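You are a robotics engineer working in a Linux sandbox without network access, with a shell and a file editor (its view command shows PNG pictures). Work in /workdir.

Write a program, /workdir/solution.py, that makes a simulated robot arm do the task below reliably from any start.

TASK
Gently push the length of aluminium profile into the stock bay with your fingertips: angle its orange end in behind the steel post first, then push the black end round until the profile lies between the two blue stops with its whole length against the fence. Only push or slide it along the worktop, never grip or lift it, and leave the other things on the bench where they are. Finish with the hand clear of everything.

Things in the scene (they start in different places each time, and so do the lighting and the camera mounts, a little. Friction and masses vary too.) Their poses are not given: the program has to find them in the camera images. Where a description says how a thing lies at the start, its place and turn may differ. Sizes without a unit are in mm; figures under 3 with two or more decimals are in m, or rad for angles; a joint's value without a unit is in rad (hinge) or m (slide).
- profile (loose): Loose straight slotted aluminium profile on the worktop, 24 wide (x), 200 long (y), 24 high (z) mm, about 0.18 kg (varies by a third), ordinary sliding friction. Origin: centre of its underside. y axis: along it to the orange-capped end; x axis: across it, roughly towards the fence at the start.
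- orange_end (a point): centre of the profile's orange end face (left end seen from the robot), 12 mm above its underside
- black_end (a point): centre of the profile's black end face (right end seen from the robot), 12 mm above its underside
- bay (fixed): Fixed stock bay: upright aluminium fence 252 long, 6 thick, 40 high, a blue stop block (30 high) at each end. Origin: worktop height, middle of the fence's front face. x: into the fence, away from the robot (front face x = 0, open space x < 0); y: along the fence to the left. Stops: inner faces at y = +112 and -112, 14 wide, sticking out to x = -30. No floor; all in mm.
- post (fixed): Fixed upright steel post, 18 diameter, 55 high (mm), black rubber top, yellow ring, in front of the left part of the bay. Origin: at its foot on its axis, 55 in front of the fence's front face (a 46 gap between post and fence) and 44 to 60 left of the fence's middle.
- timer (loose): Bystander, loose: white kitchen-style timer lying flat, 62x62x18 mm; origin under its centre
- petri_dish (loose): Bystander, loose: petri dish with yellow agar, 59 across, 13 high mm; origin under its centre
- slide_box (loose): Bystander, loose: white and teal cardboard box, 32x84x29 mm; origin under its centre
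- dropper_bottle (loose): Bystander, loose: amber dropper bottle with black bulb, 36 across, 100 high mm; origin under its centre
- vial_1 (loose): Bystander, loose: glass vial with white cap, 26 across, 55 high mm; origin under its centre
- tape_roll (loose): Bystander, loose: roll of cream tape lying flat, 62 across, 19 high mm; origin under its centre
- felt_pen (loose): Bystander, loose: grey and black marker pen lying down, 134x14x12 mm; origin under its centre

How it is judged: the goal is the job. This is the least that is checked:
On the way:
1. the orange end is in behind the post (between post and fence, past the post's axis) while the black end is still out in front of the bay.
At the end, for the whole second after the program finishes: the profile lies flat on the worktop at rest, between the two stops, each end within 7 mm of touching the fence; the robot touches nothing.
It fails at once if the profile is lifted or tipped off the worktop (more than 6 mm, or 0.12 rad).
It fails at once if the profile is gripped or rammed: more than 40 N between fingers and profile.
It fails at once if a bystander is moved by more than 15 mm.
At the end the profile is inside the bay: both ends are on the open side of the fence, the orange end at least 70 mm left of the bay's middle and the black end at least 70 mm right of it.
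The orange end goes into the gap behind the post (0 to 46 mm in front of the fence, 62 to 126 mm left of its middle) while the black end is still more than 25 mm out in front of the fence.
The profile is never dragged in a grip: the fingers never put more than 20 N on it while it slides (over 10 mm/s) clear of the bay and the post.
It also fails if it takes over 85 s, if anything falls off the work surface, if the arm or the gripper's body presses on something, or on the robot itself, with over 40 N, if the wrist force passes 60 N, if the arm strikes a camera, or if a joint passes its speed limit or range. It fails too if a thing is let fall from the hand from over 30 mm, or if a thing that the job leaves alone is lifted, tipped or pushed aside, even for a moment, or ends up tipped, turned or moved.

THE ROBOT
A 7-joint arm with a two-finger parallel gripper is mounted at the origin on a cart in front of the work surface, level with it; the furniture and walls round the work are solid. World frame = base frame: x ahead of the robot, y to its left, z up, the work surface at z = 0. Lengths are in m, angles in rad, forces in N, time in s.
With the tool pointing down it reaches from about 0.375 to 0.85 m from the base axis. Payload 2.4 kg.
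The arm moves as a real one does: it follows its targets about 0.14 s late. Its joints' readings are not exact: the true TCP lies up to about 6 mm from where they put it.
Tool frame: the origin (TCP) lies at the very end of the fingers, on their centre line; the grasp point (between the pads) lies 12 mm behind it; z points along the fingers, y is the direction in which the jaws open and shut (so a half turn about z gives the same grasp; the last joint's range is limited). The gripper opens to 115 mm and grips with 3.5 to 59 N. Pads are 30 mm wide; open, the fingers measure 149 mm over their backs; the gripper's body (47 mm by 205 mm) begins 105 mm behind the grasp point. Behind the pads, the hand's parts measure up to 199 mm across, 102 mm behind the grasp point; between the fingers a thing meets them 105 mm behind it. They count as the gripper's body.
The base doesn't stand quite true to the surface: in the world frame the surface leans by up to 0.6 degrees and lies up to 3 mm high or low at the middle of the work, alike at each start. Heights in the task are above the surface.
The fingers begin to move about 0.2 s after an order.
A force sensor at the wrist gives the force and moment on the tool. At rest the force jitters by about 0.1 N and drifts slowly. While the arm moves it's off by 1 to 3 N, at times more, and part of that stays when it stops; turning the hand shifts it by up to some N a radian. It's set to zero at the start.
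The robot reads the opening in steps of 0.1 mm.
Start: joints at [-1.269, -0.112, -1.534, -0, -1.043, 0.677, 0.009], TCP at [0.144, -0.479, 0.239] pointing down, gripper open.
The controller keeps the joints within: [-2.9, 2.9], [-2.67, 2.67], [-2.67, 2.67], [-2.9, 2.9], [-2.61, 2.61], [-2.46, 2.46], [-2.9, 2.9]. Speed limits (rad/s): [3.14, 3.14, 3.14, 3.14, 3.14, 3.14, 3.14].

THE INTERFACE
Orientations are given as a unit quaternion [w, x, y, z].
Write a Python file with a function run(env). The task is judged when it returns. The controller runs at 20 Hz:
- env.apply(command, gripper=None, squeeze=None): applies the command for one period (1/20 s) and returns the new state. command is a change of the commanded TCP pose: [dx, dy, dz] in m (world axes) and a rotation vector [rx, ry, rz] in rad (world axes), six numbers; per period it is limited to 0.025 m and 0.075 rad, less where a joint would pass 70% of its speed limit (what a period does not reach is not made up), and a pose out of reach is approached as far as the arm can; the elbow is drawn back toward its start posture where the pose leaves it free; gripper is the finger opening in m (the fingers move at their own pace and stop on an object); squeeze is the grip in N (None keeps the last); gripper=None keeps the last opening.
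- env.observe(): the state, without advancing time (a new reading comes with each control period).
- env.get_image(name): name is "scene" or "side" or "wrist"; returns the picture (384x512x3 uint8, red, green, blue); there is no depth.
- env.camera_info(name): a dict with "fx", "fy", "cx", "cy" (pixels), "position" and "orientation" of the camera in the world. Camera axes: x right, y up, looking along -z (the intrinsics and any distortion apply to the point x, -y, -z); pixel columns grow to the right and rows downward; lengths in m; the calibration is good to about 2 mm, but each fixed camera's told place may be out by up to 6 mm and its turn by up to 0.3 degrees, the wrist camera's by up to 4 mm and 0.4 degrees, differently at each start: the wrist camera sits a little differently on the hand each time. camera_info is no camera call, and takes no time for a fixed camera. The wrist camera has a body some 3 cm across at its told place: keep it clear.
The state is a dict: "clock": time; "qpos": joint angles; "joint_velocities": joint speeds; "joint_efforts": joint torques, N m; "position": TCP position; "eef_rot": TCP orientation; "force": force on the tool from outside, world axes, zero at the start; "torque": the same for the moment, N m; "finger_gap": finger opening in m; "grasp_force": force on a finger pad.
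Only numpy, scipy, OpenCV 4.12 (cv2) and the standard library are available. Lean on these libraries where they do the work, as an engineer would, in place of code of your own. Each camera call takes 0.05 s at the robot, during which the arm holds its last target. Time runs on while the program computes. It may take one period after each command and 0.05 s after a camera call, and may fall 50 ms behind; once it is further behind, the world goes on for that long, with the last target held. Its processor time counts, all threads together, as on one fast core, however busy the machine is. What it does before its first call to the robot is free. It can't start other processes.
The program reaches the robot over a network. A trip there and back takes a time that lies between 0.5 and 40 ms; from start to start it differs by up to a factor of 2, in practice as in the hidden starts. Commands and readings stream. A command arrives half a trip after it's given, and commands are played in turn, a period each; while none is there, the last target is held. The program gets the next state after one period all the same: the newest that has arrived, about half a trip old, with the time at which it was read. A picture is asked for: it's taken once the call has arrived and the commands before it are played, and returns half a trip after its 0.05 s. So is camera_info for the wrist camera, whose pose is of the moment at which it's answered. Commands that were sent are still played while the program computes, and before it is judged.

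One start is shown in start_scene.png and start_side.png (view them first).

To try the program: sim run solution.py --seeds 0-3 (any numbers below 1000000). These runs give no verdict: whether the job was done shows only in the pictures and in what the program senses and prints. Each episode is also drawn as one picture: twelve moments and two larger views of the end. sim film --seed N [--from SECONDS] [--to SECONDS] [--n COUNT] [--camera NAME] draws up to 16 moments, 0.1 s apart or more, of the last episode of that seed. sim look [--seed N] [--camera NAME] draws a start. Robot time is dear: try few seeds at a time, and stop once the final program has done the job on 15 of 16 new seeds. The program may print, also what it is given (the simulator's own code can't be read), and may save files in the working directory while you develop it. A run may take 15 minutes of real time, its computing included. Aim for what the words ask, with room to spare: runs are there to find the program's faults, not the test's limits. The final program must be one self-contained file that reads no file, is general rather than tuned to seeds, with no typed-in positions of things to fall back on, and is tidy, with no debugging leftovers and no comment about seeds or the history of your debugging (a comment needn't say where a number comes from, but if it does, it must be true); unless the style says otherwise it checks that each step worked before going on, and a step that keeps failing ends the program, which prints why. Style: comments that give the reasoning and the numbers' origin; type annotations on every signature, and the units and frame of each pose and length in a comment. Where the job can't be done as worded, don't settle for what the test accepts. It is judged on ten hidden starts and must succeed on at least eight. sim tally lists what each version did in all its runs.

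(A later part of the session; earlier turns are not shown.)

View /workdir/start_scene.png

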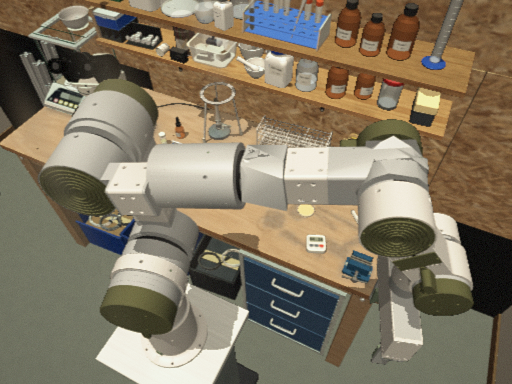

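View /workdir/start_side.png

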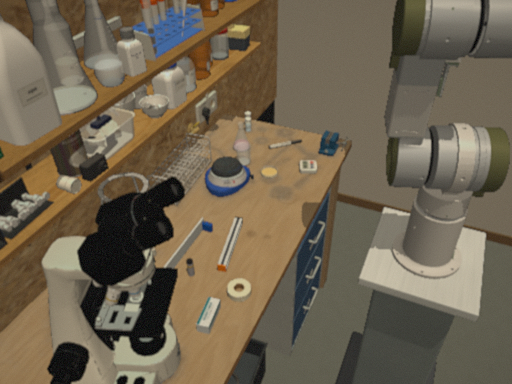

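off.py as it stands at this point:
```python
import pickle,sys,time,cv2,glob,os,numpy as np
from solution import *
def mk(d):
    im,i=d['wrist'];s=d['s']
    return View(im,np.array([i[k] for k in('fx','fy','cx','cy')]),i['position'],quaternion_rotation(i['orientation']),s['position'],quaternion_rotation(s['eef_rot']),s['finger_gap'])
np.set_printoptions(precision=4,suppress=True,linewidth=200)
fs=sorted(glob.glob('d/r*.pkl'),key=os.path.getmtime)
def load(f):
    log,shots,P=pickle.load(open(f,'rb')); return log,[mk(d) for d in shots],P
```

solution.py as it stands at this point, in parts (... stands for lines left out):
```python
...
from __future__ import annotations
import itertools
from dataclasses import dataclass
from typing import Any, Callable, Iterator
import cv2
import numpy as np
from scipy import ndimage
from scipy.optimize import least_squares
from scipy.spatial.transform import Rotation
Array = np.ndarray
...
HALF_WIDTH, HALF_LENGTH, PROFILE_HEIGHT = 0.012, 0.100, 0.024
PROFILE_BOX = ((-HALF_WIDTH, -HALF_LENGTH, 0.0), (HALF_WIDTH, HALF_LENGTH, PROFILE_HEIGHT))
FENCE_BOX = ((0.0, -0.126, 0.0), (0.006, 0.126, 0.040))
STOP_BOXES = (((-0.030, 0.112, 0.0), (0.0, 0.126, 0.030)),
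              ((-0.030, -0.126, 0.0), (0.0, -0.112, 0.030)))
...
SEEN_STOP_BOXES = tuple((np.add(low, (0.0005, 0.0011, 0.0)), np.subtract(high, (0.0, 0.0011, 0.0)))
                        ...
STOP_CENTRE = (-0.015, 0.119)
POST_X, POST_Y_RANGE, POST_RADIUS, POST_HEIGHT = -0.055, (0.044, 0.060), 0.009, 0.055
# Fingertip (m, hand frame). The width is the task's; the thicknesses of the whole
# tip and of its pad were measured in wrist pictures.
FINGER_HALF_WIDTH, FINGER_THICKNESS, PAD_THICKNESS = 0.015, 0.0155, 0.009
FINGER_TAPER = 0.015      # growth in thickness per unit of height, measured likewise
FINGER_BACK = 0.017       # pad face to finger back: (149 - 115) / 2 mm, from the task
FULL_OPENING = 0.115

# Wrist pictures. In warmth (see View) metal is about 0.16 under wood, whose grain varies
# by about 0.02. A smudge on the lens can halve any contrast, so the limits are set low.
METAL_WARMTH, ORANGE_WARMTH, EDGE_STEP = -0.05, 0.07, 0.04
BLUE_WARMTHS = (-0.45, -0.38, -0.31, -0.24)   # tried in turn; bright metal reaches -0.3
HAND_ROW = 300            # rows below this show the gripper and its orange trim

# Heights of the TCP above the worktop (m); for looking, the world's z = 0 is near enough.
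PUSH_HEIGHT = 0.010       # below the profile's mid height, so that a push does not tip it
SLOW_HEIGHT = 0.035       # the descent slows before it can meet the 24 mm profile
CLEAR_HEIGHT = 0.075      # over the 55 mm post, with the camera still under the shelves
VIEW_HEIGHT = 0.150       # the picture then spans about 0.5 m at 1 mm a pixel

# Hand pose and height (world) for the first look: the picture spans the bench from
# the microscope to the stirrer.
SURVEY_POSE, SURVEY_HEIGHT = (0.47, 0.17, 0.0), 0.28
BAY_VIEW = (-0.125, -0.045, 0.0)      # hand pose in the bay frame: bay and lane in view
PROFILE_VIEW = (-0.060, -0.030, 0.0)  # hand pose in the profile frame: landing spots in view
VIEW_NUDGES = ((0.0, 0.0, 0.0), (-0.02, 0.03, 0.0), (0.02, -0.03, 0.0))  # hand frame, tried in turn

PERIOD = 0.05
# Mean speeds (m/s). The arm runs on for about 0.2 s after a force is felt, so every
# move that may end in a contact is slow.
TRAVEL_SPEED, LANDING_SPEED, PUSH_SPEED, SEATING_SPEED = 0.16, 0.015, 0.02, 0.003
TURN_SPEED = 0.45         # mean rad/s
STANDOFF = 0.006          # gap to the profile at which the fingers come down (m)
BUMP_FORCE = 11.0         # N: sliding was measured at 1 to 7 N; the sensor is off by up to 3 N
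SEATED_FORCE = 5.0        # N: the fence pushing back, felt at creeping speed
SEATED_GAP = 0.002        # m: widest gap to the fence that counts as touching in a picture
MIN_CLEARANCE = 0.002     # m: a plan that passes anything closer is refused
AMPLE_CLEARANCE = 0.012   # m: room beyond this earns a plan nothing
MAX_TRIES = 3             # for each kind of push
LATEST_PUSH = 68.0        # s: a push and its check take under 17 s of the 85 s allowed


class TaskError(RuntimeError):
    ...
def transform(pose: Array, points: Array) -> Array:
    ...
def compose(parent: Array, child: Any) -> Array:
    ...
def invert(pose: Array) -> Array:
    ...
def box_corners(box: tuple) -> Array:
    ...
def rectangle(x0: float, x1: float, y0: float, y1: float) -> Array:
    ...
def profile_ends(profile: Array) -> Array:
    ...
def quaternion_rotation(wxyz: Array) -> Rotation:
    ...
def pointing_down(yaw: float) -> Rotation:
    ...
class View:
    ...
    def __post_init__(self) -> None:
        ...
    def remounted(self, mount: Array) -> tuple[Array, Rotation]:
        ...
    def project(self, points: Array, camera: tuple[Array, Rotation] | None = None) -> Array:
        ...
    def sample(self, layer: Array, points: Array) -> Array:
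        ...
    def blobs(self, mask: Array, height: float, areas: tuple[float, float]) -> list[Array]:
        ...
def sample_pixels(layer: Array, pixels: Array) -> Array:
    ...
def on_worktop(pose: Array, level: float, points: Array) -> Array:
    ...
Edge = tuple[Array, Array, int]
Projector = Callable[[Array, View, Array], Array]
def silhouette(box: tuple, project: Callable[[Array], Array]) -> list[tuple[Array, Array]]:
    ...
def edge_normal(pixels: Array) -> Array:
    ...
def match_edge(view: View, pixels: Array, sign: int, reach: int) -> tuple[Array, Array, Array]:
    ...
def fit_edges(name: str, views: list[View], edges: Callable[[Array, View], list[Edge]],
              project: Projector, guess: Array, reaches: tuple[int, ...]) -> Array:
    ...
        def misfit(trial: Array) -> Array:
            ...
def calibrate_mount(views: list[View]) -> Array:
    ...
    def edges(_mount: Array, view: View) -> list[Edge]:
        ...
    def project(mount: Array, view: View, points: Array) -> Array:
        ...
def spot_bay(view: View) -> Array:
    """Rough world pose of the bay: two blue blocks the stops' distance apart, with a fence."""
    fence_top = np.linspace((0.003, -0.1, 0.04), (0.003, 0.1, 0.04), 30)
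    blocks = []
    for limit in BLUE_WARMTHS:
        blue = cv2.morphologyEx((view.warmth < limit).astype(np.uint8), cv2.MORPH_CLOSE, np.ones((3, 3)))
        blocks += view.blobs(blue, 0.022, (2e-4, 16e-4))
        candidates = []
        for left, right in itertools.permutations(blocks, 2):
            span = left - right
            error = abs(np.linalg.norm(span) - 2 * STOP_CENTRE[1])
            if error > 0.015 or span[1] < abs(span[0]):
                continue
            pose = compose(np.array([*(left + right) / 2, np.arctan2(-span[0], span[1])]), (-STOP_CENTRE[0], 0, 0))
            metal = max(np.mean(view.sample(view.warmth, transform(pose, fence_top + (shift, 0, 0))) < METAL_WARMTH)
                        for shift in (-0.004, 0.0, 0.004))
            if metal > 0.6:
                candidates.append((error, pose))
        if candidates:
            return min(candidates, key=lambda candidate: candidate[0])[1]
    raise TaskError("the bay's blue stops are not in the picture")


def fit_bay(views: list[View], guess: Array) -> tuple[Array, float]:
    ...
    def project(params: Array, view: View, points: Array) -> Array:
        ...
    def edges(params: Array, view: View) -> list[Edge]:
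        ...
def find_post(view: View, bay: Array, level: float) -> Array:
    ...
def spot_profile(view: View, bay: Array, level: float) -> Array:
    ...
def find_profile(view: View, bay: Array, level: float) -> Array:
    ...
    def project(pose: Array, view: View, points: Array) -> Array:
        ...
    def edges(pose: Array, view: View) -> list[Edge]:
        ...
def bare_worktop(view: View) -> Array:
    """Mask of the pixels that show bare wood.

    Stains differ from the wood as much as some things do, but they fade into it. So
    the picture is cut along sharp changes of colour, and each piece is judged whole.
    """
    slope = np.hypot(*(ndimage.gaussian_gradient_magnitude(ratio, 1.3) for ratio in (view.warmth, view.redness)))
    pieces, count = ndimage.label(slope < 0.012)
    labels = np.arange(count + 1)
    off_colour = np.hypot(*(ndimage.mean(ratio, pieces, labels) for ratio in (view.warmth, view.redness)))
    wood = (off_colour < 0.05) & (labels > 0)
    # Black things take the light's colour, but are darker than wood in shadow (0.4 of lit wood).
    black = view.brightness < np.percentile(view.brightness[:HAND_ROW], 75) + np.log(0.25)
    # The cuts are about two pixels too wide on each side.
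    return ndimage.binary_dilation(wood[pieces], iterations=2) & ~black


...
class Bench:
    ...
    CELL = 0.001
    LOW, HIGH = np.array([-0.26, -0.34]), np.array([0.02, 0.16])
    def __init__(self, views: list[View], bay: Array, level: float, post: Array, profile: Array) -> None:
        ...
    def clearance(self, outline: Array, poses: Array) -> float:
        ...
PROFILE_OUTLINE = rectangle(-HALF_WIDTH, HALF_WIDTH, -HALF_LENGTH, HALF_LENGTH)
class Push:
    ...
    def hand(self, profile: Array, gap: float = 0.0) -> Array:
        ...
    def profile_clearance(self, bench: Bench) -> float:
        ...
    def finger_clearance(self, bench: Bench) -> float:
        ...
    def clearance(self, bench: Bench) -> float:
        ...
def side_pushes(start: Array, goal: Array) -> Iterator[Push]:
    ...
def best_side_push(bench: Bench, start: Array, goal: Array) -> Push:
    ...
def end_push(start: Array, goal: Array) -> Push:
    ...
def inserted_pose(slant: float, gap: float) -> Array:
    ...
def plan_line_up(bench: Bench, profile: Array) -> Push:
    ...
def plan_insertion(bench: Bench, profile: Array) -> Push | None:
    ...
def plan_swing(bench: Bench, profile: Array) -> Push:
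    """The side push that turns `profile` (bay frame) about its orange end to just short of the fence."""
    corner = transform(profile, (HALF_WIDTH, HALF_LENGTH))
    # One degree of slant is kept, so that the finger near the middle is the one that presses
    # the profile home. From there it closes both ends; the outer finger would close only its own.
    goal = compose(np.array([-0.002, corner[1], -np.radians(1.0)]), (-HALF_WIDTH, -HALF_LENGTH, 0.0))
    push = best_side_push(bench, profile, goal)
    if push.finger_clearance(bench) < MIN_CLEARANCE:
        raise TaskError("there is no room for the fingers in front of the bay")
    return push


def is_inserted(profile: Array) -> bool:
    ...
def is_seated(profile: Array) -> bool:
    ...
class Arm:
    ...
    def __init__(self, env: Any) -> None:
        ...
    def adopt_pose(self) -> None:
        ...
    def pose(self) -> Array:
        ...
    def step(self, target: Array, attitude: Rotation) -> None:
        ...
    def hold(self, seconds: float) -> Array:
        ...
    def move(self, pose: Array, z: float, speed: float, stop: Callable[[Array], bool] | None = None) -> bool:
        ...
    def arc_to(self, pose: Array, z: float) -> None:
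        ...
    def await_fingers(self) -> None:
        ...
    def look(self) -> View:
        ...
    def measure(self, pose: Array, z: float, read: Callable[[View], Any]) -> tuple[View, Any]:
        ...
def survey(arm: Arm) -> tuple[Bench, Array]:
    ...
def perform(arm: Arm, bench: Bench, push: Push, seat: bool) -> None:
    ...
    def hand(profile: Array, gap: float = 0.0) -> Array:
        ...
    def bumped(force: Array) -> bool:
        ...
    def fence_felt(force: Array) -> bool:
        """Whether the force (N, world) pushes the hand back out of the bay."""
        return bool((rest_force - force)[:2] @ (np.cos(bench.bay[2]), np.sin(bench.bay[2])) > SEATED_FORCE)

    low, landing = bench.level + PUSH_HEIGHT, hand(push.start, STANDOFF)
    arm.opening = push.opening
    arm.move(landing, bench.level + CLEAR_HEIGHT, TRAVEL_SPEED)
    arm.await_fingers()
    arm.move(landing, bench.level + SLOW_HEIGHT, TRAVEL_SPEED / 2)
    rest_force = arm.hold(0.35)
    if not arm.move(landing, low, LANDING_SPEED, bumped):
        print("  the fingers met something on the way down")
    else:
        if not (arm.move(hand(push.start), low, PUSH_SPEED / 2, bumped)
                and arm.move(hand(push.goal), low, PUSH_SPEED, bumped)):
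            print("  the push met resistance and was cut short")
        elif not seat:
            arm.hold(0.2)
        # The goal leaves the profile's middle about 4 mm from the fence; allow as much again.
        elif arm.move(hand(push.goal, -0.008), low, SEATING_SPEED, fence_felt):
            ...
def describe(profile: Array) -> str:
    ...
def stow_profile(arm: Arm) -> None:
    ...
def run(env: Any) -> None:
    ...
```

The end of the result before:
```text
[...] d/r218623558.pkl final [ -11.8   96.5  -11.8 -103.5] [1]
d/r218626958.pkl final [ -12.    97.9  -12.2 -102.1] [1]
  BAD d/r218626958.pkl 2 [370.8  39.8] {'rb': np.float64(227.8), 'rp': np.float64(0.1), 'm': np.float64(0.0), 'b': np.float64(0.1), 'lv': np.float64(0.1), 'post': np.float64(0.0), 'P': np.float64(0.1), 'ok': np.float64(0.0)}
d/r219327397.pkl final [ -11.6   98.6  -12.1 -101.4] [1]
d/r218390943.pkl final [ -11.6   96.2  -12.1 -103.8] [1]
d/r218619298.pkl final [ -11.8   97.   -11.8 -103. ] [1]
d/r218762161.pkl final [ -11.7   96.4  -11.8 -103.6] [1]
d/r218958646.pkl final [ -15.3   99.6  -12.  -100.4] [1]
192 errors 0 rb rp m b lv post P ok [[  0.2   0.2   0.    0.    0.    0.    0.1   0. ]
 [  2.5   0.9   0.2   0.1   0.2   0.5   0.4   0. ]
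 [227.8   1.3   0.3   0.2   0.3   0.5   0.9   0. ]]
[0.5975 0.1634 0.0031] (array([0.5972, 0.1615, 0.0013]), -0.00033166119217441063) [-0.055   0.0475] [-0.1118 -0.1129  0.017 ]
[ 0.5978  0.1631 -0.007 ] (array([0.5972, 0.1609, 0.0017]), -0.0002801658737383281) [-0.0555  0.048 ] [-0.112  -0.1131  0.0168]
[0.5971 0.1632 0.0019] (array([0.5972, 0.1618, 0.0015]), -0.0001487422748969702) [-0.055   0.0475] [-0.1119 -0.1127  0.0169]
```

```bash
cd /workdir; python3 - <<'E'
s=open('solution.py').read()
def rep(a,b):
    global s
    assert s.count(a)==1,a
    s=s.replace(a,b)
rep('''            if metal > 0.6:
''','''            wood = np.mean(view.sample(view.warmth, transform(pose, floor)) > METAL_WARMTH)
            if metal > 0.85 and wood > 0.6:
''')
rep('''    blocks = []
''','''    floor = np.linspace((-0.02, -0.1, 0.0), (-0.02, 0.1, 0.0), 30)
    blocks = []
''')
rep('"""Rough world pose of the bay: two blue blocks the stops\' distance apart, with a fence."""','"""Rough world pose of the empty bay: two blue blocks with wood between and a fence behind."""')
open('solution.py','w').write(s)
E
export OMP_NUM_THREADS=1 OPENBLAS_NUM_THREADS=1; python3 stress.py solution 0.55 30 | grep -v final;  python3 stress.py solution 0.7 10 | grep -v final; awk 'length>120' solution.py
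```

```text
  BAD d/r218631561.pkl 25 [126.5  60. ] {'rb': np.float64(0.1), 'rp': np.float64(0.3), 'm': np.float64(0.2), 'b': np.float64(0.0), 'lv': np.float64(0.2), 'post': np.float64(0.0), 'P': np.float64(0.1), 'ok': np.float64(1000.0)}
480 errors 0 rb rp m b lv post P ok [[   0.2    0.2    0.     0.     0.     0.     0.1    0. ]
 [   2.7    0.9    0.1    0.1    0.1    0.5    0.4    0. ]
 [   3.7    1.3    0.4    0.3    0.4    0.5    1.4 1000. ]]
  ERR d/r218256606.pkl 9 [314.9  73.5] the bay's blue stops are not in the picture
  ERR d/r218627620.pkl 0 [106.3  76. ] the profile is not in the picture
  ERR d/r218627620.pkl 3 [126.1 117.9] the profile is not in the picture
  ERR d/r218627620.pkl 9 [125.6  53.7] the profile is not in the picture
  ERR d/r218631561.pkl 4 [147.5 152.9] the profile is not in the picture
  BAD d/r218631561.pkl 6 [ 75.7 131.1] {'rb': np.float64(2.2), 'rp': np.float64(0.1), 'm': np.float64(0.2), 'b': np.float64(0.2), 'lv': np.float64(0.0), 'post': np.float64(0.0), 'P': np.float64(0.3), 'ok': np.float64(1000.0)}
  ERR d/r218379166.pkl 3 [73.5 49.3] the bay's blue stops are not in the picture
  ERR d/r218379166.pkl 5 [135.5  68.6] the bay's blue stops are not in the picture
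  BAD d/r218381421.pkl 4 [175.2 219.7] {'rb': np.float64(0.2), 'rp': np.float64(0.9), 'm': np.float64(0.1), 'b': np.float64(0.0), 'lv': np.float64(0.1), 'post': np.float64(0.0), 'P': np.float64(0.0), 'ok': np.float64(1000.0)}
  ERR d/r218381421.pkl 5 [280.8 126.8] the bay's blue stops are not in the picture
  ERR d/r219103369.pkl 3 [101.8  76.3] the bay's blue stops are not in the picture
  ERR d/r219110585.pkl 4 [194.1 122.9] the bay's blue stops are not in the picture
  ERR d/r219110585.pkl 7 [201.  101.2] the bay's blue stops are not in the picture
  ERR d/r218619298.pkl 5 [207.  113.5] the profile is not in the picture
  ERR d/r218762161.pkl 6 [121.7 125.3] the profile is not in the picture
  ERR d/r218958646.pkl 7 [100.9 101. ] the bay's blue stops are not in the picture
  ERR d/r218626958.pkl 0 [324.8  98.1] the bay's blue stops are not in the picture
160 errors 15 rb rp m b lv post P ok [[   0.2    0.2    0.1    0.     0.     0.     0.1    0. ]
 [   2.8    0.9    0.2    0.1    0.2    0.5    0.4    0. ]
 [   3.8    2.     0.3    0.2    0.3    0.5    1.  1000. ]]
```

```bash
cd /workdir; sed -i 's/(-0.02, 0.03, 0.0), (0.02, -0.03, 0.0)/(-0.02, 0.04, 0.0), (0.02, -0.04, 0.0)/' solution.py; md5sum solution.py; sim run solution.py --seeds 2000,2005 | grep -v "drawn\|printed"; sim run solution.py --seeds 3000-3007 | tee f1.txt | grep -v "drawn\|printed"
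```

```text
3e6457e581f7e798d878b640a5b5138b  solution.py
seed 2000: ran (57.59 s, 0.19 s of it while the program computed)
  peaks (forces smoothed over 0.04 s; joint_speed as a share of its limit): {'wrist_N': 8.39, 'joint_speed': 0.23}
    start: orange end at (-113.0, -11.8), black end at (-109.4, -211.7) mm in the bay frame
    line up: orange end at (-36.6, -19.6), black end at (-71.4, -216.6) mm in the bay frame
    insert: orange end at (-14.2, 101.0), black end at (-49.1, -95.9) mm in the bay frame
    swing: orange end at (-10.9, 97.4), black end at (-14.2, -102.6) mm in the bay frame
    swing: orange end at (-10.4, 97.7), black end at (-14.3, -102.3) mm in the bay frame
    swing: orange end at (-11.1, 97.5), black end at (-13.0, -102.5) mm in the bay frame
    done: the profile lies against the fence between the stops
seed 2005: ran (41.62 s, 0.21 s of it while the program computed)
  peaks (forces smoothed over 0.04 s; joint_speed as a share of its limit): {'wrist_N': 7.93, 'joint_speed': 0.23}
    start: orange end at (-123.6, -2.0), black end at (-126.7, -201.9) mm in the bay frame
    line up: orange end at (-35.2, -11.8), black end at (-69.4, -208.9) mm in the bay frame
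    insert: orange end at (-17.0, 101.6), black end at (-50.7, -95.6) mm in the bay frame
    swing: orange end at (-11.4, 98.5), black end at (-12.0, -101.5) mm in the bay frame
    done: the profile lies against the fence between the stops
2 run
seed 3000: ran (40.29 s, 0.35 s of it while the program computed)
  peaks (forces smoothed over 0.04 s; joint_speed as a share of its limit): {'wrist_N': 7.48, 'joint_speed': 0.23}
    start: orange end at (-118.9, 0.5), black end at (-92.2, -197.7) mm in the bay frame
    line up: orange end at (-33.8, -2.6), black end at (-68.4, -199.6) mm in the bay frame
    insert: orange end at (-14.9, 101.2), black end at (-48.9, -95.9) mm in the bay frame
    swing: orange end at (-12.0, 98.4), black end at (-12.1, -101.6) mm in the bay frame
    done: the profile lies against the fence between the stops
seed 3001: ran (41.63 s, 0.28 s of it while the program computed)
  peaks (forces smoothed over 0.04 s; joint_speed as a share of its limit): {'wrist_N': 7.68, 'joint_speed': 0.23}
    start: orange end at (-96.5, -3.3), black end at (-135.4, -199.5) mm in the bay frame
    line up: orange end at (-38.9, -15.7), black end at (-76.9, -212.0) mm in the bay frame
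    insert: orange end at (-16.2, 101.4), black end at (-54.4, -94.9) mm in the bay frame
    swing: orange end at (-11.9, 98.3), black end at (-11.9, -101.7) mm in the bay frame
    done: the profile lies against the fence between the stops
seed 3002: ran (40.54 s, 0.29 s of it while the program computed)
  peaks (forces smoothed over 0.04 s; joint_speed as a share of its limit): {'wrist_N': 7.43, 'joint_speed': 0.23}
    start: orange end at (-99.2, 16.5), black end at (-129.5, -181.2) mm in the bay frame
    line up: orange end at (-33.3, 4.6), black end at (-67.9, -192.4) mm in the bay frame
    insert: orange end at (-16.0, 101.3), black end at (-50.7, -95.7) mm in the bay frame
    swing: orange end at (-11.9, 98.5), black end at (-12.2, -101.5) mm in the bay frame
    done: the profile lies against the fence between the stops
seed 3003: ran (39.81 s, 0.39 s of it while the program computed)
  peaks (forces smoothed over 0.04 s; joint_speed as a share of its limit): {'wrist_N': 7.35, 'joint_speed': 0.23}
    start: orange end at (-119.8, 20.1), black end at (-109.6, -179.6) mm in the bay frame
    line up: orange end at (-32.3, 12.7), black end at (-67.0, -184.3) mm in the bay frame
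    insert: orange end at (-15.7, 101.7), black end at (-50.3, -95.3) mm in the bay frame
    swing: orange end at (-12.1, 99.1), black end at (-13.5, -100.9) mm in the bay frame
    done: the profile lies against the fence between the stops
seed 3004: ran (40.52 s, 0.32 s of it while the program computed)
  peaks (forces smoothed over 0.04 s; joint_speed as a share of its limit): {'wrist_N': 7.32, 'joint_speed': 0.23}
    start: orange end at (-100.3, 12.5), black end at (-137.1, -184.1) mm in the bay frame
    line up: orange end at (-33.2, 0.1), black end at (-67.6, -196.9) mm in the bay frame
    insert: orange end at (-14.5, 101.6), black end at (-48.6, -95.5) mm in the bay frame
    swing: orange end at (-11.7, 98.8), black end at (-11.7, -101.2) mm in the bay frame
    done: the profile lies against the fence between the stops
seed 3005: ran (39.46 s, 0.33 s of it while the program computed)
  peaks (forces smoothed over 0.04 s; joint_speed as a share of its limit): {'wrist_N': 6.96, 'joint_speed': 0.26}
    start: orange end at (-121.5, 13.2), black end at (-82.4, -183.0) mm in the bay frame
    line up: orange end at (-31.0, 13.3), black end at (-65.3, -183.7) mm in the bay frame
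    insert: orange end at (-17.0, 101.2), black end at (-50.9, -95.9) mm in the bay frame
    swing: orange end at (-12.1, 98.2), black end at (-11.9, -101.8) mm in the bay frame
    done: the profile lies against the fence between the stops
seed 3006: ran (40.87 s, 0.3 s of it while the program computed)
  peaks (forces smoothed over 0.04 s; joint_speed as a share of its limit): {'wrist_N': 7.34, 'joint_speed': 0.23}
    start: orange end at (-117.4, 19.7), black end at (-130.5, -179.9) mm in the bay frame
    line up: orange end at (-32.4, 8.9), black end at (-66.9, -188.2) mm in the bay frame
    insert: orange end at (-16.8, 100.9), black end at (-51.1, -96.2) mm in the bay frame
    swing: orange end at (-12.0, 98.4), black end at (-12.1, -101.6) mm in the bay frame
    done: the profile lies against the fence between the stops
seed 3007: ran (39.68 s, 0.28 s of it while the program computed)
  peaks (forces smoothed over 0.04 s; joint_speed as a share of its limit): {'wrist_N': 7.53, 'joint_speed': 0.23}
    start: orange end at (-96.2, 4.8), black end at (-104.7, -195.0) mm in the bay frame
    line up: orange end at (-33.4, -3.8), black end at (-68.3, -200.7) mm in the bay frame
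    insert: orange end at (-15.5, 101.6), black end at (-50.8, -95.2) mm in the bay frame
    swing: orange end at (-11.6, 98.3), black end at (-12.0, -101.7) mm in the bay frame
    done: the profile lies against the fence between the stops
8 run
```

```bash
cd /workdir; cat solution.py rec.py > dev.py; echo "TOUCH=0; MAX_TRIES=1" >> dev.py; sim run dev.py --seeds 2000,3003 | grep "seed\|swing"
cat > z.py <<'E'
from off import *
a=[]
for f in fs[-2:]:
    log,V,P=load(f); m=calibrate_mount(V[:3])
    for v in V: v.position,v.rotation=v.remounted(m)
    b,lv=fit_bay([V[1]],spot_bay(V[1])); v=V[-1]
    print(describe(find_profile(v,b,lv)), compose(invert(b),spot_profile(v,b,lv)))
    for base in (v.image,np.dstack([np.clip(v.warmth*600+180,0,255).astype('u1')]*3)):
        p=compose(b,find_profile(v,b,lv))
        im=cv2.resize(base,None,fx=6,fy=6,interpolation=cv2.INTER_CUBIC)
        for u in v.project(on_worktop(p,lv,box_corners(PROFILE_BOX))): cv2.circle(im,tuple(((u+.5)*6).astype(int).tolist()),3,(0,255,0),-1)
        for u in v.project(on_worktop(b,lv,np.array([(x,y,z) for x,z in((-.024,0),(0,.024)) for y in np.linspace(-.1,.1,11)]))): cv2.circle(im,tuple(((u+.5)*6).astype(int).tolist()),2,(255,0,0),-1)
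        a.append(im[200:560,400:2200])
cv2.imwrite('m3.png',np.vstack(a)[...,::-1])
E
python3 z.py
```

View /workdir/m3.png

```text
seed 2000: ran (40.64 s, 0.19 s of it while the program computed)
    swing: orange end at (-10.9, 97.4), black end at (-14.2, -102.6) mm in the bay frame
    gave up: 'swing' has not worked in 1 tries
seed 3003: ran (39.81 s, 0.39 s of it while the program computed)
    swing: orange end at (-12.1, 99.1), black end at (-13.5, -100.9) mm in the bay frame
seed 2000 drawn, picture: /workdir/pics/film_46_2000.png
seed 3003 drawn, picture: /workdir/pics/film_46_3003.png
orange end at (-10.9, 97.4), black end at (-14.2, -102.6) mm in the bay frame [-0.0129 -0.0043 -0.0127]
orange end at (-12.1, 99.1), black end at (-13.5, -100.9) mm in the bay frame [-0.0128 -0.0026 -0.0102]
```

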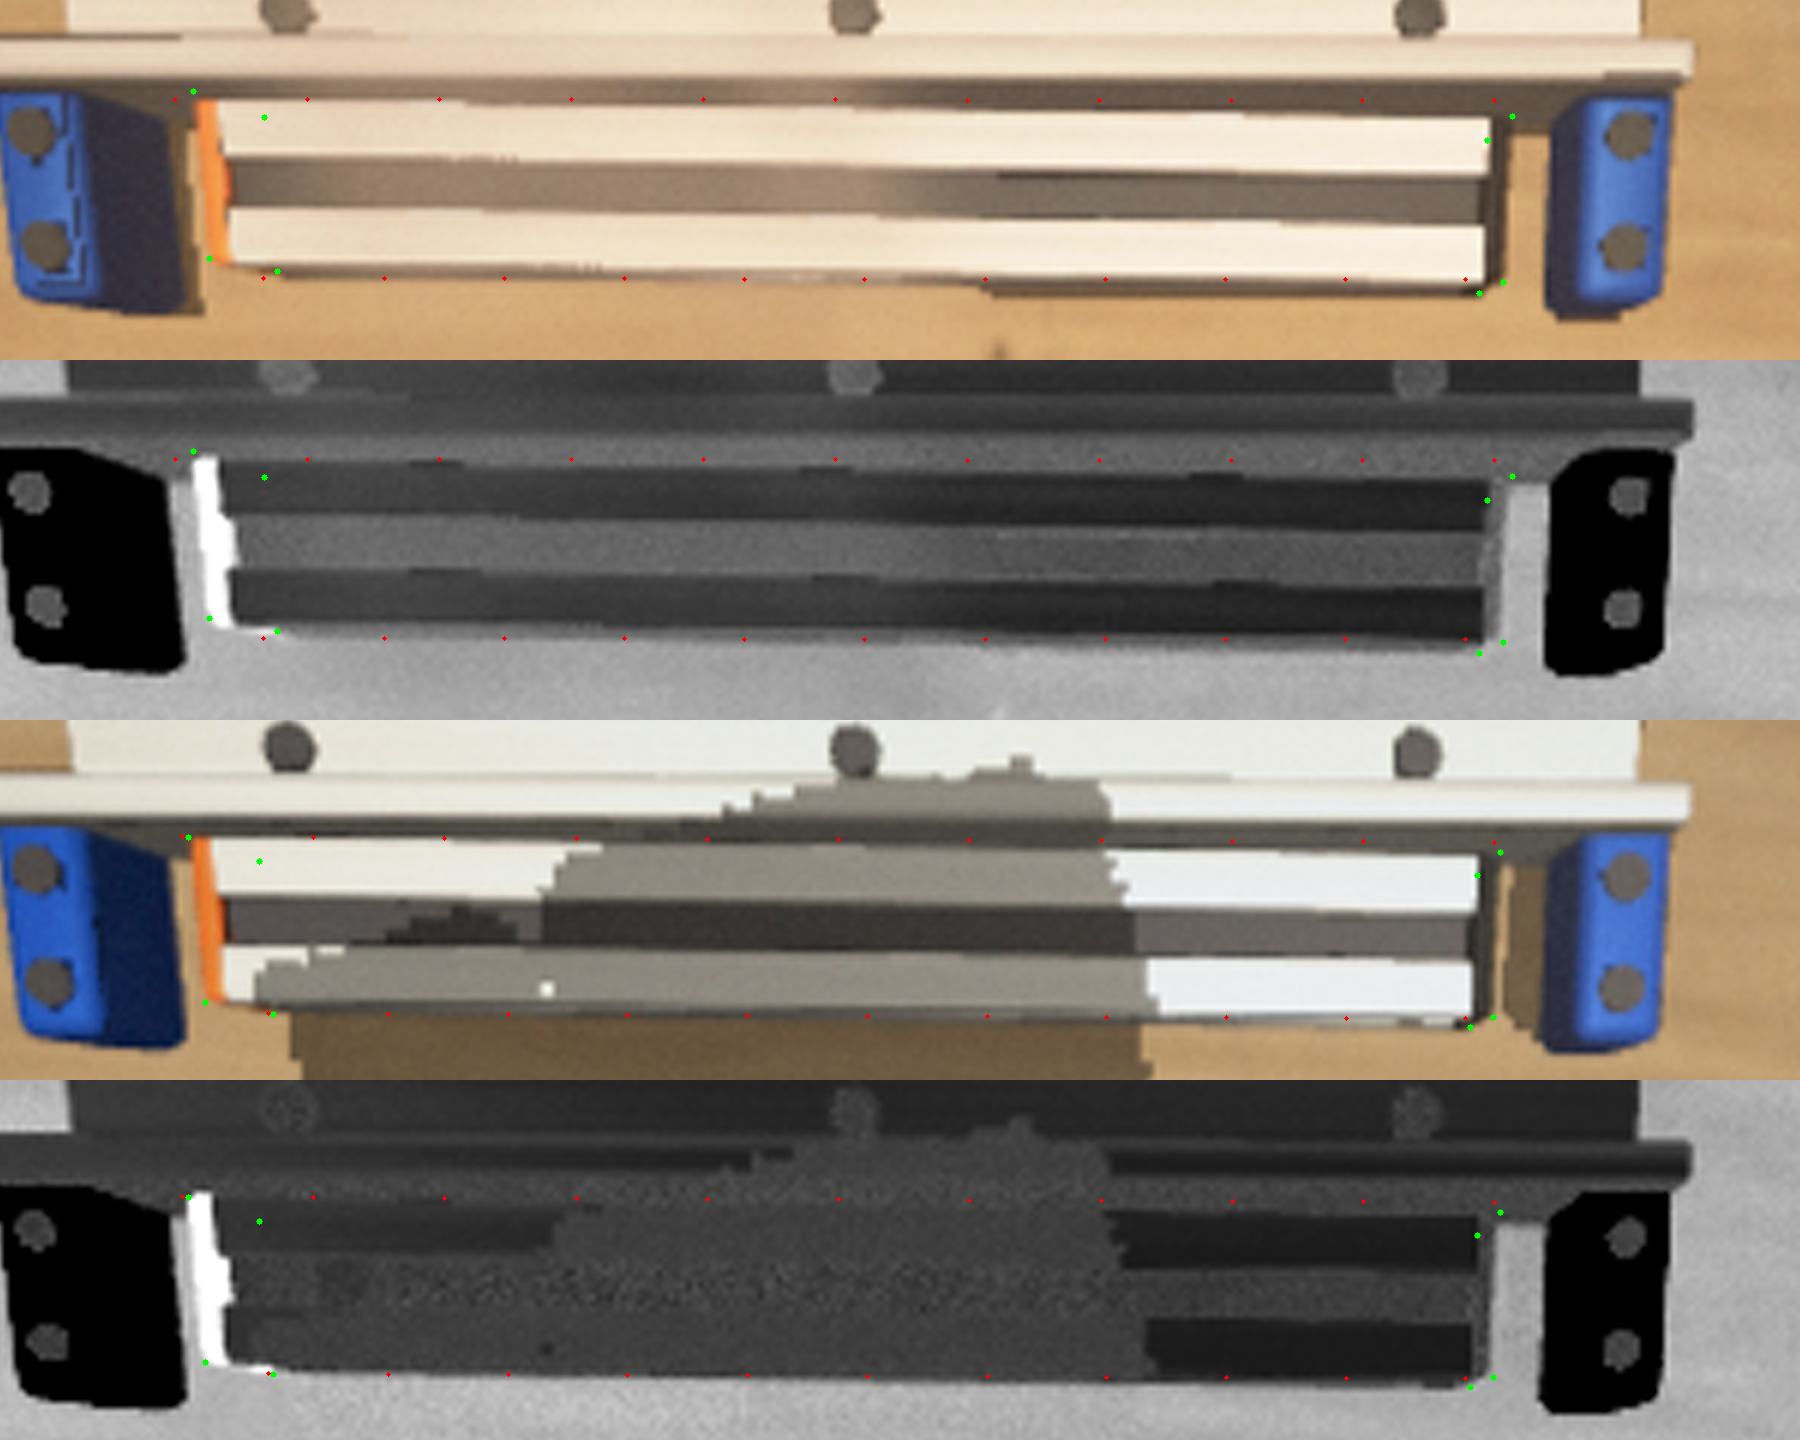

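```bash
cd /workdir; python3 - <<'E'
s=open('solution.py').read()
def rep(a,b):
    global s
    assert s.count(a)==1,a
    s=s.replace(a,b)
a=s.index("    # One degree of slant is kept");b=s.index("    push = best_side_push(bench, profile, goal)")
s=s[:a]+'''    # Finish parallel to the fence. A profile that has been pressed once and is still a little
    # askew shows the hand's own error in yaw, so the next push leads with the open end.
    yaw = -profile[2] if abs(profile[2]) < np.radians(2.0) else 0.0
    goal = np.array([-HALF_WIDTH - 0.002, corner[1] - HALF_LENGTH, yaw])
'''+s[b:]
rep("about its orange end to just short of the fence","about its orange end to 2 mm from the fence")
rep('''        # The goal leaves the profile's middle about 4 mm from the fence; allow as much again.
''','''        # The goal is 2 mm short of the fence; errors and the arm's give may need 6 mm more.
''')
rep("SEATED_FORCE = 5.0        # N: the fence pushing back, felt at creeping speed","SEATED_FORCE = 6.5        # N: the fence pushing back; enough to close both ends against friction")
rep("SEATED_GAP = 0.002        #","SEATED_GAP = 0.0015       #")
open('solution.py','w').write(s)
E
md5sum solution.py; sim run solution.py --seeds 2000,3003 | grep -v "drawn\|printed"
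```

```text
c0c65f29bb2ac068b0074b25953f6cdf  solution.py
seed 2000: ran (40.94 s, 0.19 s of it while the program computed)
  peaks (forces smoothed over 0.04 s; joint_speed as a share of its limit): {'wrist_N': 9.33, 'joint_speed': 0.23}
    start: orange end at (-113.0, -11.8), black end at (-109.4, -211.7) mm in the bay frame
    line up: orange end at (-36.6, -19.6), black end at (-71.4, -216.6) mm in the bay frame
    insert: orange end at (-14.2, 101.0), black end at (-49.1, -95.9) mm in the bay frame
    swing: orange end at (-12.1, 97.6), black end at (-11.9, -102.4) mm in the bay frame
    done: the profile lies against the fence between the stops
seed 3003: ran (40.16 s, 0.39 s of it while the program computed)
  peaks (forces smoothed over 0.04 s; joint_speed as a share of its limit): {'wrist_N': 9.62, 'joint_speed': 0.23}
    start: orange end at (-119.8, 20.1), black end at (-109.6, -179.6) mm in the bay frame
    line up: orange end at (-32.3, 12.7), black end at (-67.0, -184.3) mm in the bay frame
    insert: orange end at (-15.7, 101.7), black end at (-50.3, -95.3) mm in the bay frame
    swing: orange end at (-12.0, 99.0), black end at (-12.0, -101.0) mm in the bay frame
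    done: the profile lies against the fence between the stops
2 run
```

```bash
cd /workdir; sim run solution.py --seeds 4000-4007 > f1.txt; grep -v "drawn\|printed\|line up\|start" f1.txt | sed 's/ mm in the bay frame//; s/peaks.*{/{/'
```

```text
seed 4000: ran (40.73 s, 0.27 s of it while the program computed)
  {'wrist_N': 9.51, 'joint_speed': 0.23}
    insert: orange end at (-17.5, 101.0), black end at (-51.8, -96.1)
    swing: orange end at (-12.2, 98.5), black end at (-11.9, -101.5)
    done: the profile lies against the fence between the stops
seed 4001: ran (40.35 s, 0.17 s of it while the program computed)
  {'wrist_N': 9.04, 'joint_speed': 0.23}
    insert: orange end at (-14.3, 101.6), black end at (-50.4, -95.1)
    swing: orange end at (-11.6, 98.7), black end at (-11.7, -101.3)
    done: the profile lies against the fence between the stops
seed 4002: ran (39.36 s, 0.23 s of it while the program computed)
  {'wrist_N': 9.24, 'joint_speed': 0.23}
    insert: orange end at (-17.5, 101.5), black end at (-52.0, -95.5)
    swing: orange end at (-12.2, 99.0), black end at (-11.9, -101.0)
    done: the profile lies against the fence between the stops
seed 4003: ran (40.38 s, 0.27 s of it while the program computed)
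  {'wrist_N': 8.32, 'joint_speed': 0.23}
    insert: orange end at (-13.2, 100.9), black end at (-49.0, -95.9)
    swing: orange end at (-11.4, 98.0), black end at (-11.3, -102.0)
    done: the profile lies against the fence between the stops
seed 4004: ran (39.38 s, 0.28 s of it while the program computed)
  {'wrist_N': 9.48, 'joint_speed': 0.23}
    insert: orange end at (-16.2, 100.7), black end at (-50.1, -96.4)
    swing: orange end at (-12.1, 98.4), black end at (-12.0, -101.6)
    done: the profile lies against the fence between the stops
seed 4005: ran (40.9 s, 0.32 s of it while the program computed)
  {'wrist_N': 8.44, 'joint_speed': 0.23}
    insert: orange end at (-17.8, 100.5), black end at (-51.3, -96.7)
    swing: orange end at (-12.4, 97.6), black end at (-12.3, -102.4)
    done: the profile lies against the fence between the stops
seed 4006: ran (40.05 s, 0.28 s of it while the program computed)
  {'wrist_N': 8.43, 'joint_speed': 0.23}
    insert: orange end at (-14.2, 101.1), black end at (-49.5, -95.7)
    swing: orange end at (-11.8, 98.2), black end at (-12.1, -101.8)
    done: the profile lies against the fence between the stops
seed 4007: ran (41.48 s, 0.34 s of it while the program computed)
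  {'wrist_N': 9.07, 'joint_speed': 0.23}
    insert: orange end at (-17.5, 100.8), black end at (-51.8, -96.3)
    swing: orange end at (-11.8, 98.1), black end at (-12.0, -101.9)
    done: the profile lies against the fence between the stops
8 run
```

```bash
cd /workdir; sim run solution.py --seeds 4008-4015 > f2.txt; grep -v "drawn\|printed\|line up\|start" f2.txt | sed 's/ mm in the bay frame//; s/peaks.*{/{/'; grep -c "line up" f1.txt f2.txt
python3 -c "
import cv2,numpy as np,re
fs=re.findall(r'/workdir/pics/film\S+',open('f1.txt').read()+open('f2.txt').read())
a=[cv2.resize(cv2.imread(f)[675:1025,:600],(480,280),interpolation=cv2.INTER_AREA) for f in fs]
cv2.imwrite('m.png',np.vstack([np.hstack(a[i:i+4]) for i in range(0,16,4)]))"; sim film --seed 4010 --from 8 --to 40 --n 16 --camera wrist; sim tally
```

View /workdir/m.png

```text
seed 4008: ran (40.0 s, 0.31 s of it while the program computed)
  {'wrist_N': 8.77, 'joint_speed': 0.23}
    insert: orange end at (-16.4, 101.5), black end at (-50.3, -95.6)
    swing: orange end at (-12.5, 98.9), black end at (-12.0, -101.1)
    done: the profile lies against the fence between the stops
seed 4009: ran (42.33 s, 0.26 s of it while the program computed)
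  {'wrist_N': 8.66, 'joint_speed': 0.23}
    insert: orange end at (-16.5, 101.1), black end at (-50.5, -96.0)
    swing: orange end at (-11.8, 98.2), black end at (-12.3, -101.8)
    done: the profile lies against the fence between the stops
seed 4010: ran (40.29 s, 0.29 s of it while the program computed)
  {'wrist_N': 8.46, 'joint_speed': 0.23}
    insert: orange end at (-16.4, 101.3), black end at (-50.7, -95.7)
    swing: orange end at (-12.2, 98.6), black end at (-12.1, -101.4)
    done: the profile lies against the fence between the stops
seed 4011: ran (40.26 s, 0.31 s of it while the program computed)
  {'wrist_N': 8.86, 'joint_speed': 0.23}
    insert: orange end at (-16.0, 101.8), black end at (-49.6, -95.4)
    swing: orange end at (-11.9, 99.2), black end at (-11.8, -100.8)
    done: the profile lies against the fence between the stops
seed 4012: ran (41.41 s, 0.3 s of it while the program computed)
  {'wrist_N': 8.51, 'joint_speed': 0.23}
    insert: orange end at (-14.4, 100.7), black end at (-50.8, -96.0)
    swing: orange end at (-11.7, 97.4), black end at (-11.9, -102.6)
    done: the profile lies against the fence between the stops
seed 4013: ran (39.76 s, 0.26 s of it while the program computed)
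  {'wrist_N': 8.42, 'joint_speed': 0.23}
    insert: orange end at (-13.5, 101.5), black end at (-48.6, -95.4)
    swing: orange end at (-12.0, 98.3), black end at (-11.8, -101.7)
    done: the profile lies against the fence between the stops
seed 4014: ran (39.61 s, 0.28 s of it while the program computed)
  {'wrist_N': 9.03, 'joint_speed': 0.23}
    insert: orange end at (-14.8, 101.0), black end at (-50.2, -95.9)
    swing: orange end at (-11.7, 98.2), black end at (-11.8, -101.8)
    done: the profile lies against the fence between the stops
seed 4015: ran (39.81 s, 0.35 s of it while the program computed)
  {'wrist_N': 8.89, 'joint_speed': 0.23}
    insert: orange end at (-16.9, 101.2), black end at (-50.6, -95.9)
    swing: orange end at (-12.2, 98.4), black end at (-12.0, -101.6)
    done: the profile lies against the fence between the stops
8 run
f1.txt:8
f2.txt:8
picture: /workdir/pics/part_0_4010.png
versions 1-2: 4 runs
version 3, dev.py: 2 runs, on seeds 0-1; peak wrist force 7 N, highest fall 0 mm, largest shift of a thing to be left alone 0 mm
version 4, dev.py: 5 runs, on seeds 14,25,29,31,35; peak wrist force 8 N, highest fall 0 mm, largest shift of a thing to be left alone 0 mm
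version 5, dev.py: 5 runs, on seeds 35,45,47,52,65; peak wrist force 8 N, highest fall 0 mm, largest shift of a thing to be left alone 0 mm
version 6, dev.py: 1 runs, on seeds 47; peak wrist force 8 N, highest fall 0 mm, largest shift of a thing to be left alone 0 mm
version 7, solution.py: 4 runs, on seeds 1000-1003; peak wrist force 8 N, highest fall 0 mm, largest shift of a thing to be left alone 0 mm
version 8, dev.py: 1 runs, on seeds 1002; peak wrist force 8 N, highest fall 0 mm, largest shift of a thing to be left alone 0 mm
version 9, dev.py: 2 runs, on seeds 43,1002; peak wrist force 7 N, highest fall 0 mm, largest shift of a thing to be left alone 0 mm
version 10, solution.py: 8 runs, on seeds 2000-2007; peak wrist force 8 N, highest fall 0 mm, largest shift of a thing to be left alone 0 mm
version 11, dev.py: 2 runs, on seeds 2000,2005; peak wrist force 8 N, highest fall 0 mm, largest shift of a thing to be left alone 0 mm
version 12, solution.py: 10 runs, on seeds 2000,2005,3000-3007; peak wrist force 8 N, highest fall 0 mm, largest shift of a thing to be left alone 0 mm
version 13, dev.py: 2 runs, on seeds 2000,3003; peak wrist force 7 N, highest fall 0 mm, largest shift of a thing to be left alone 0 mm
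version 14, solution.py as it stands: 18 runs, on seeds 2000,3003,4000-4015; peak wrist force 10 N, highest fall 0 mm, largest shift of a thing to be left alone 0 mm
```

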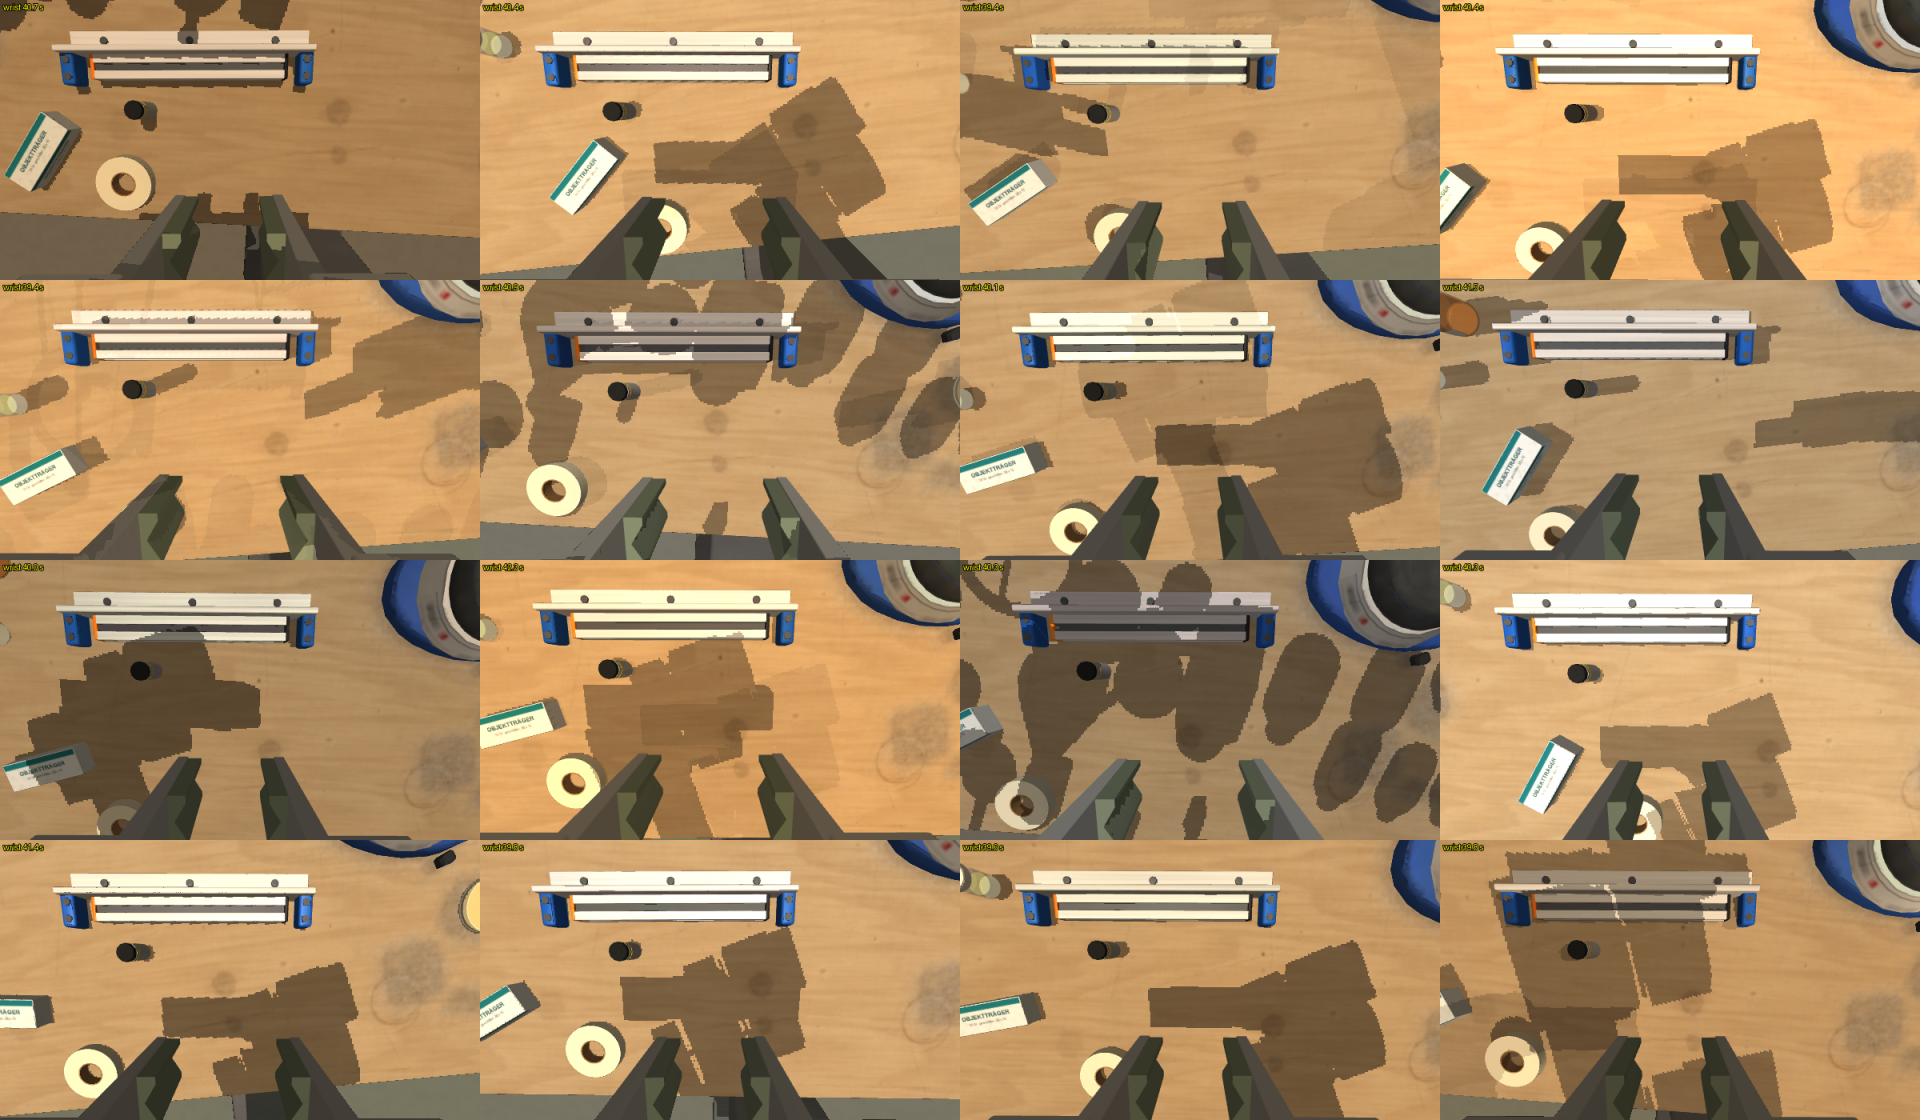

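View /workdir/pics/part_0_4010.png

```bash
cd /workdir; python3 - <<'E'
from off import *
import ast
for f in fs[::3]:
    log,V,P=load(f)
    if len(V)<3 or abs(V[1].tcp[2]-.15)>.02: continue
    V=V[:3];m=calibrate_mount(V)
    for v in V: v.position,v.rotation=v.remounted(m)
    v=V[1];b,lv=fit_bay([v],spot_bay(v));p=find_profile(V[2],b,lv)
    w=bare_worktop(v)[:200]
    print('metal',np.median(v.sample(v.warmth,on_worktop(compose(b,p),lv,np.linspace((.008,-.09,.024),(.008,.09,.024),30)))).round(2),'wood sd',v.warmth[:200][w].std().round(3),'shadow',np.exp(np.subtract(*np.percentile(v.brightness[:200][w],[2,75]))).round(2))
t=ast.parse(open('solution.py').read())
print([n.name for n in ast.walk(t) if isinstance(n,ast.FunctionDef) and (n.returns is None or any(a.annotation is None and a.arg!='self' for a in n.args.args))])
E
grep -n -i "seed\|open(" solution.py; md5sum solution.py; mkdir -p dev_files; mv *.py *.txt m*.png p_*.png d w dev_files/; mv dev_files/solution.py .; rm -rf __pycache__; ls
```

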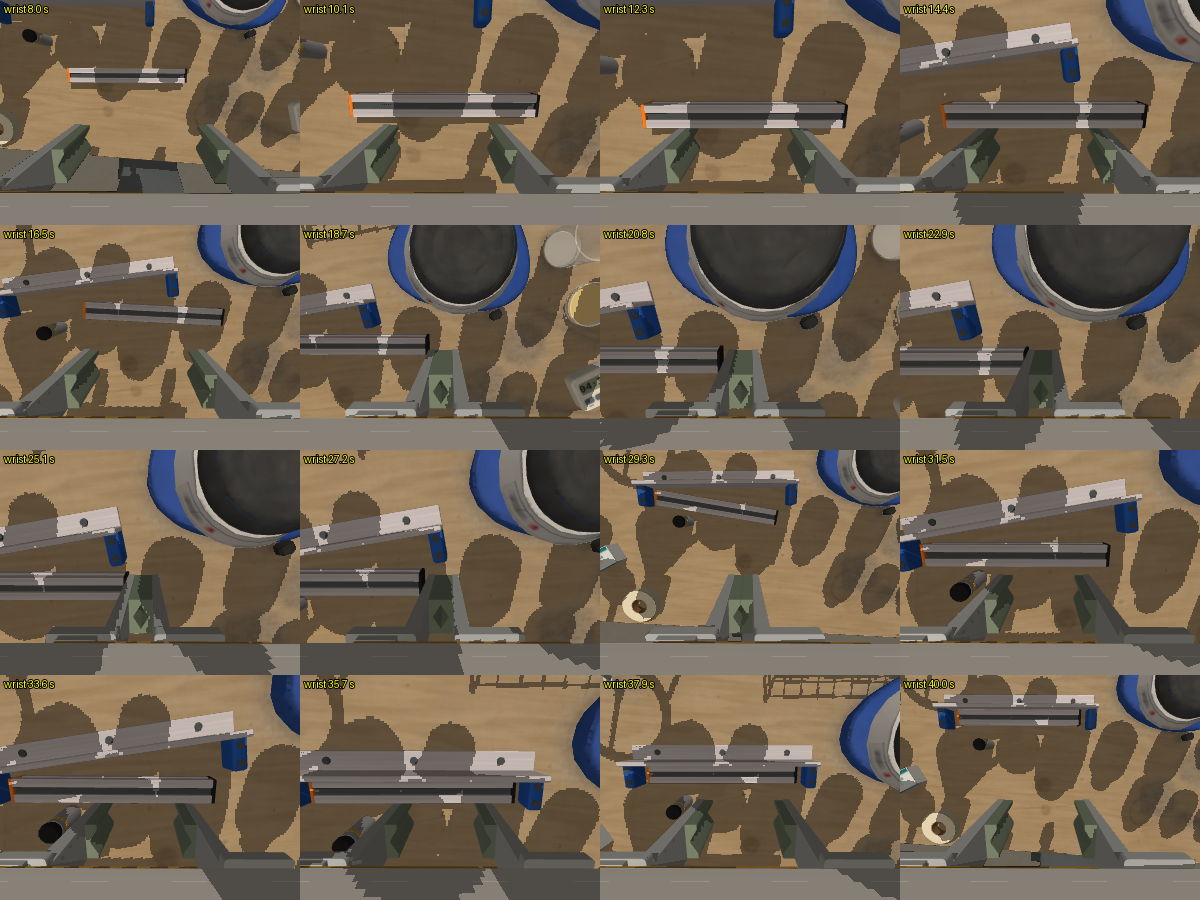

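```text
metal -0.19 wood sd 0.015 shadow 0.51
metal -0.22 wood sd 0.016 shadow 0.48
metal -0.19 wood sd 0.014 shadow 0.52
metal -0.21 wood sd 0.014 shadow 0.58
metal -0.17 wood sd 0.017 shadow 0.53
metal -0.19 wood sd 0.021 shadow 0.49
metal -0.15 wood sd 0.017 shadow 0.5
[]
c0c65f29bb2ac068b0074b25953f6cdf  solution.py
dev_files
pics
solution.py
start_scene.png
start_side.png
```

```bash
cd /workdir; cp solution.py dev_files/tested.py; sed -i 's/metal is about 0.16 under wood/metal is about 0.2 under wood/; s/wood in shadow (0.4 of lit wood)/wood in shadow (half of lit wood)/' solution.py
python3 -c "
import ast;print('same code:',ast.dump(ast.parse(open('solution.py').read()))==ast.dump(ast.parse(open('dev_files/tested.py').read())))"; sim run solution.py --seeds 21,4016 | grep -v "drawn\|printed"; sim tally | tail -2
```

```text
same code: True
seed 21: ran (9.32 s, 0.17 s of it while the program computed)
  peaks (forces smoothed over 0.04 s; joint_speed as a share of its limit): {'wrist_N': 2.19, 'joint_speed': 0.23}
    start: orange end at (-108.4, 9.2), black end at (-94.9, -190.3) mm in the bay frame
    gave up: something stands in the way to the bay, and it may not be moved
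seed 4016: ran (42.46 s, 0.39 s of it while the program computed)
  peaks (forces smoothed over 0.04 s; joint_speed as a share of its limit): {'wrist_N': 9.51, 'joint_speed': 0.23}
    start: orange end at (-113.0, -5.1), black end at (-137.2, -203.7) mm in the bay frame
    line up: orange end at (-36.9, -16.7), black end at (-71.4, -213.8) mm in the bay frame
    insert: orange end at (-16.7, 100.6), black end at (-50.9, -96.4) mm in the bay frame
    swing: orange end at (-12.0, 98.3), black end at (-12.1, -101.7) mm in the bay frame
    done: the profile lies against the fence between the stops
2 run
version 14, solution.py: 18 runs, on seeds 2000,3003,4000-4015; peak wrist force 10 N, highest fall 0 mm, largest shift of a thing to be left alone 0 mm
version 15, solution.py as it stands: 2 runs, on seeds 21,4016; peak wrist force 10 N, highest fall 0 mm, largest shift of a thing to be left alone 0 mm
```

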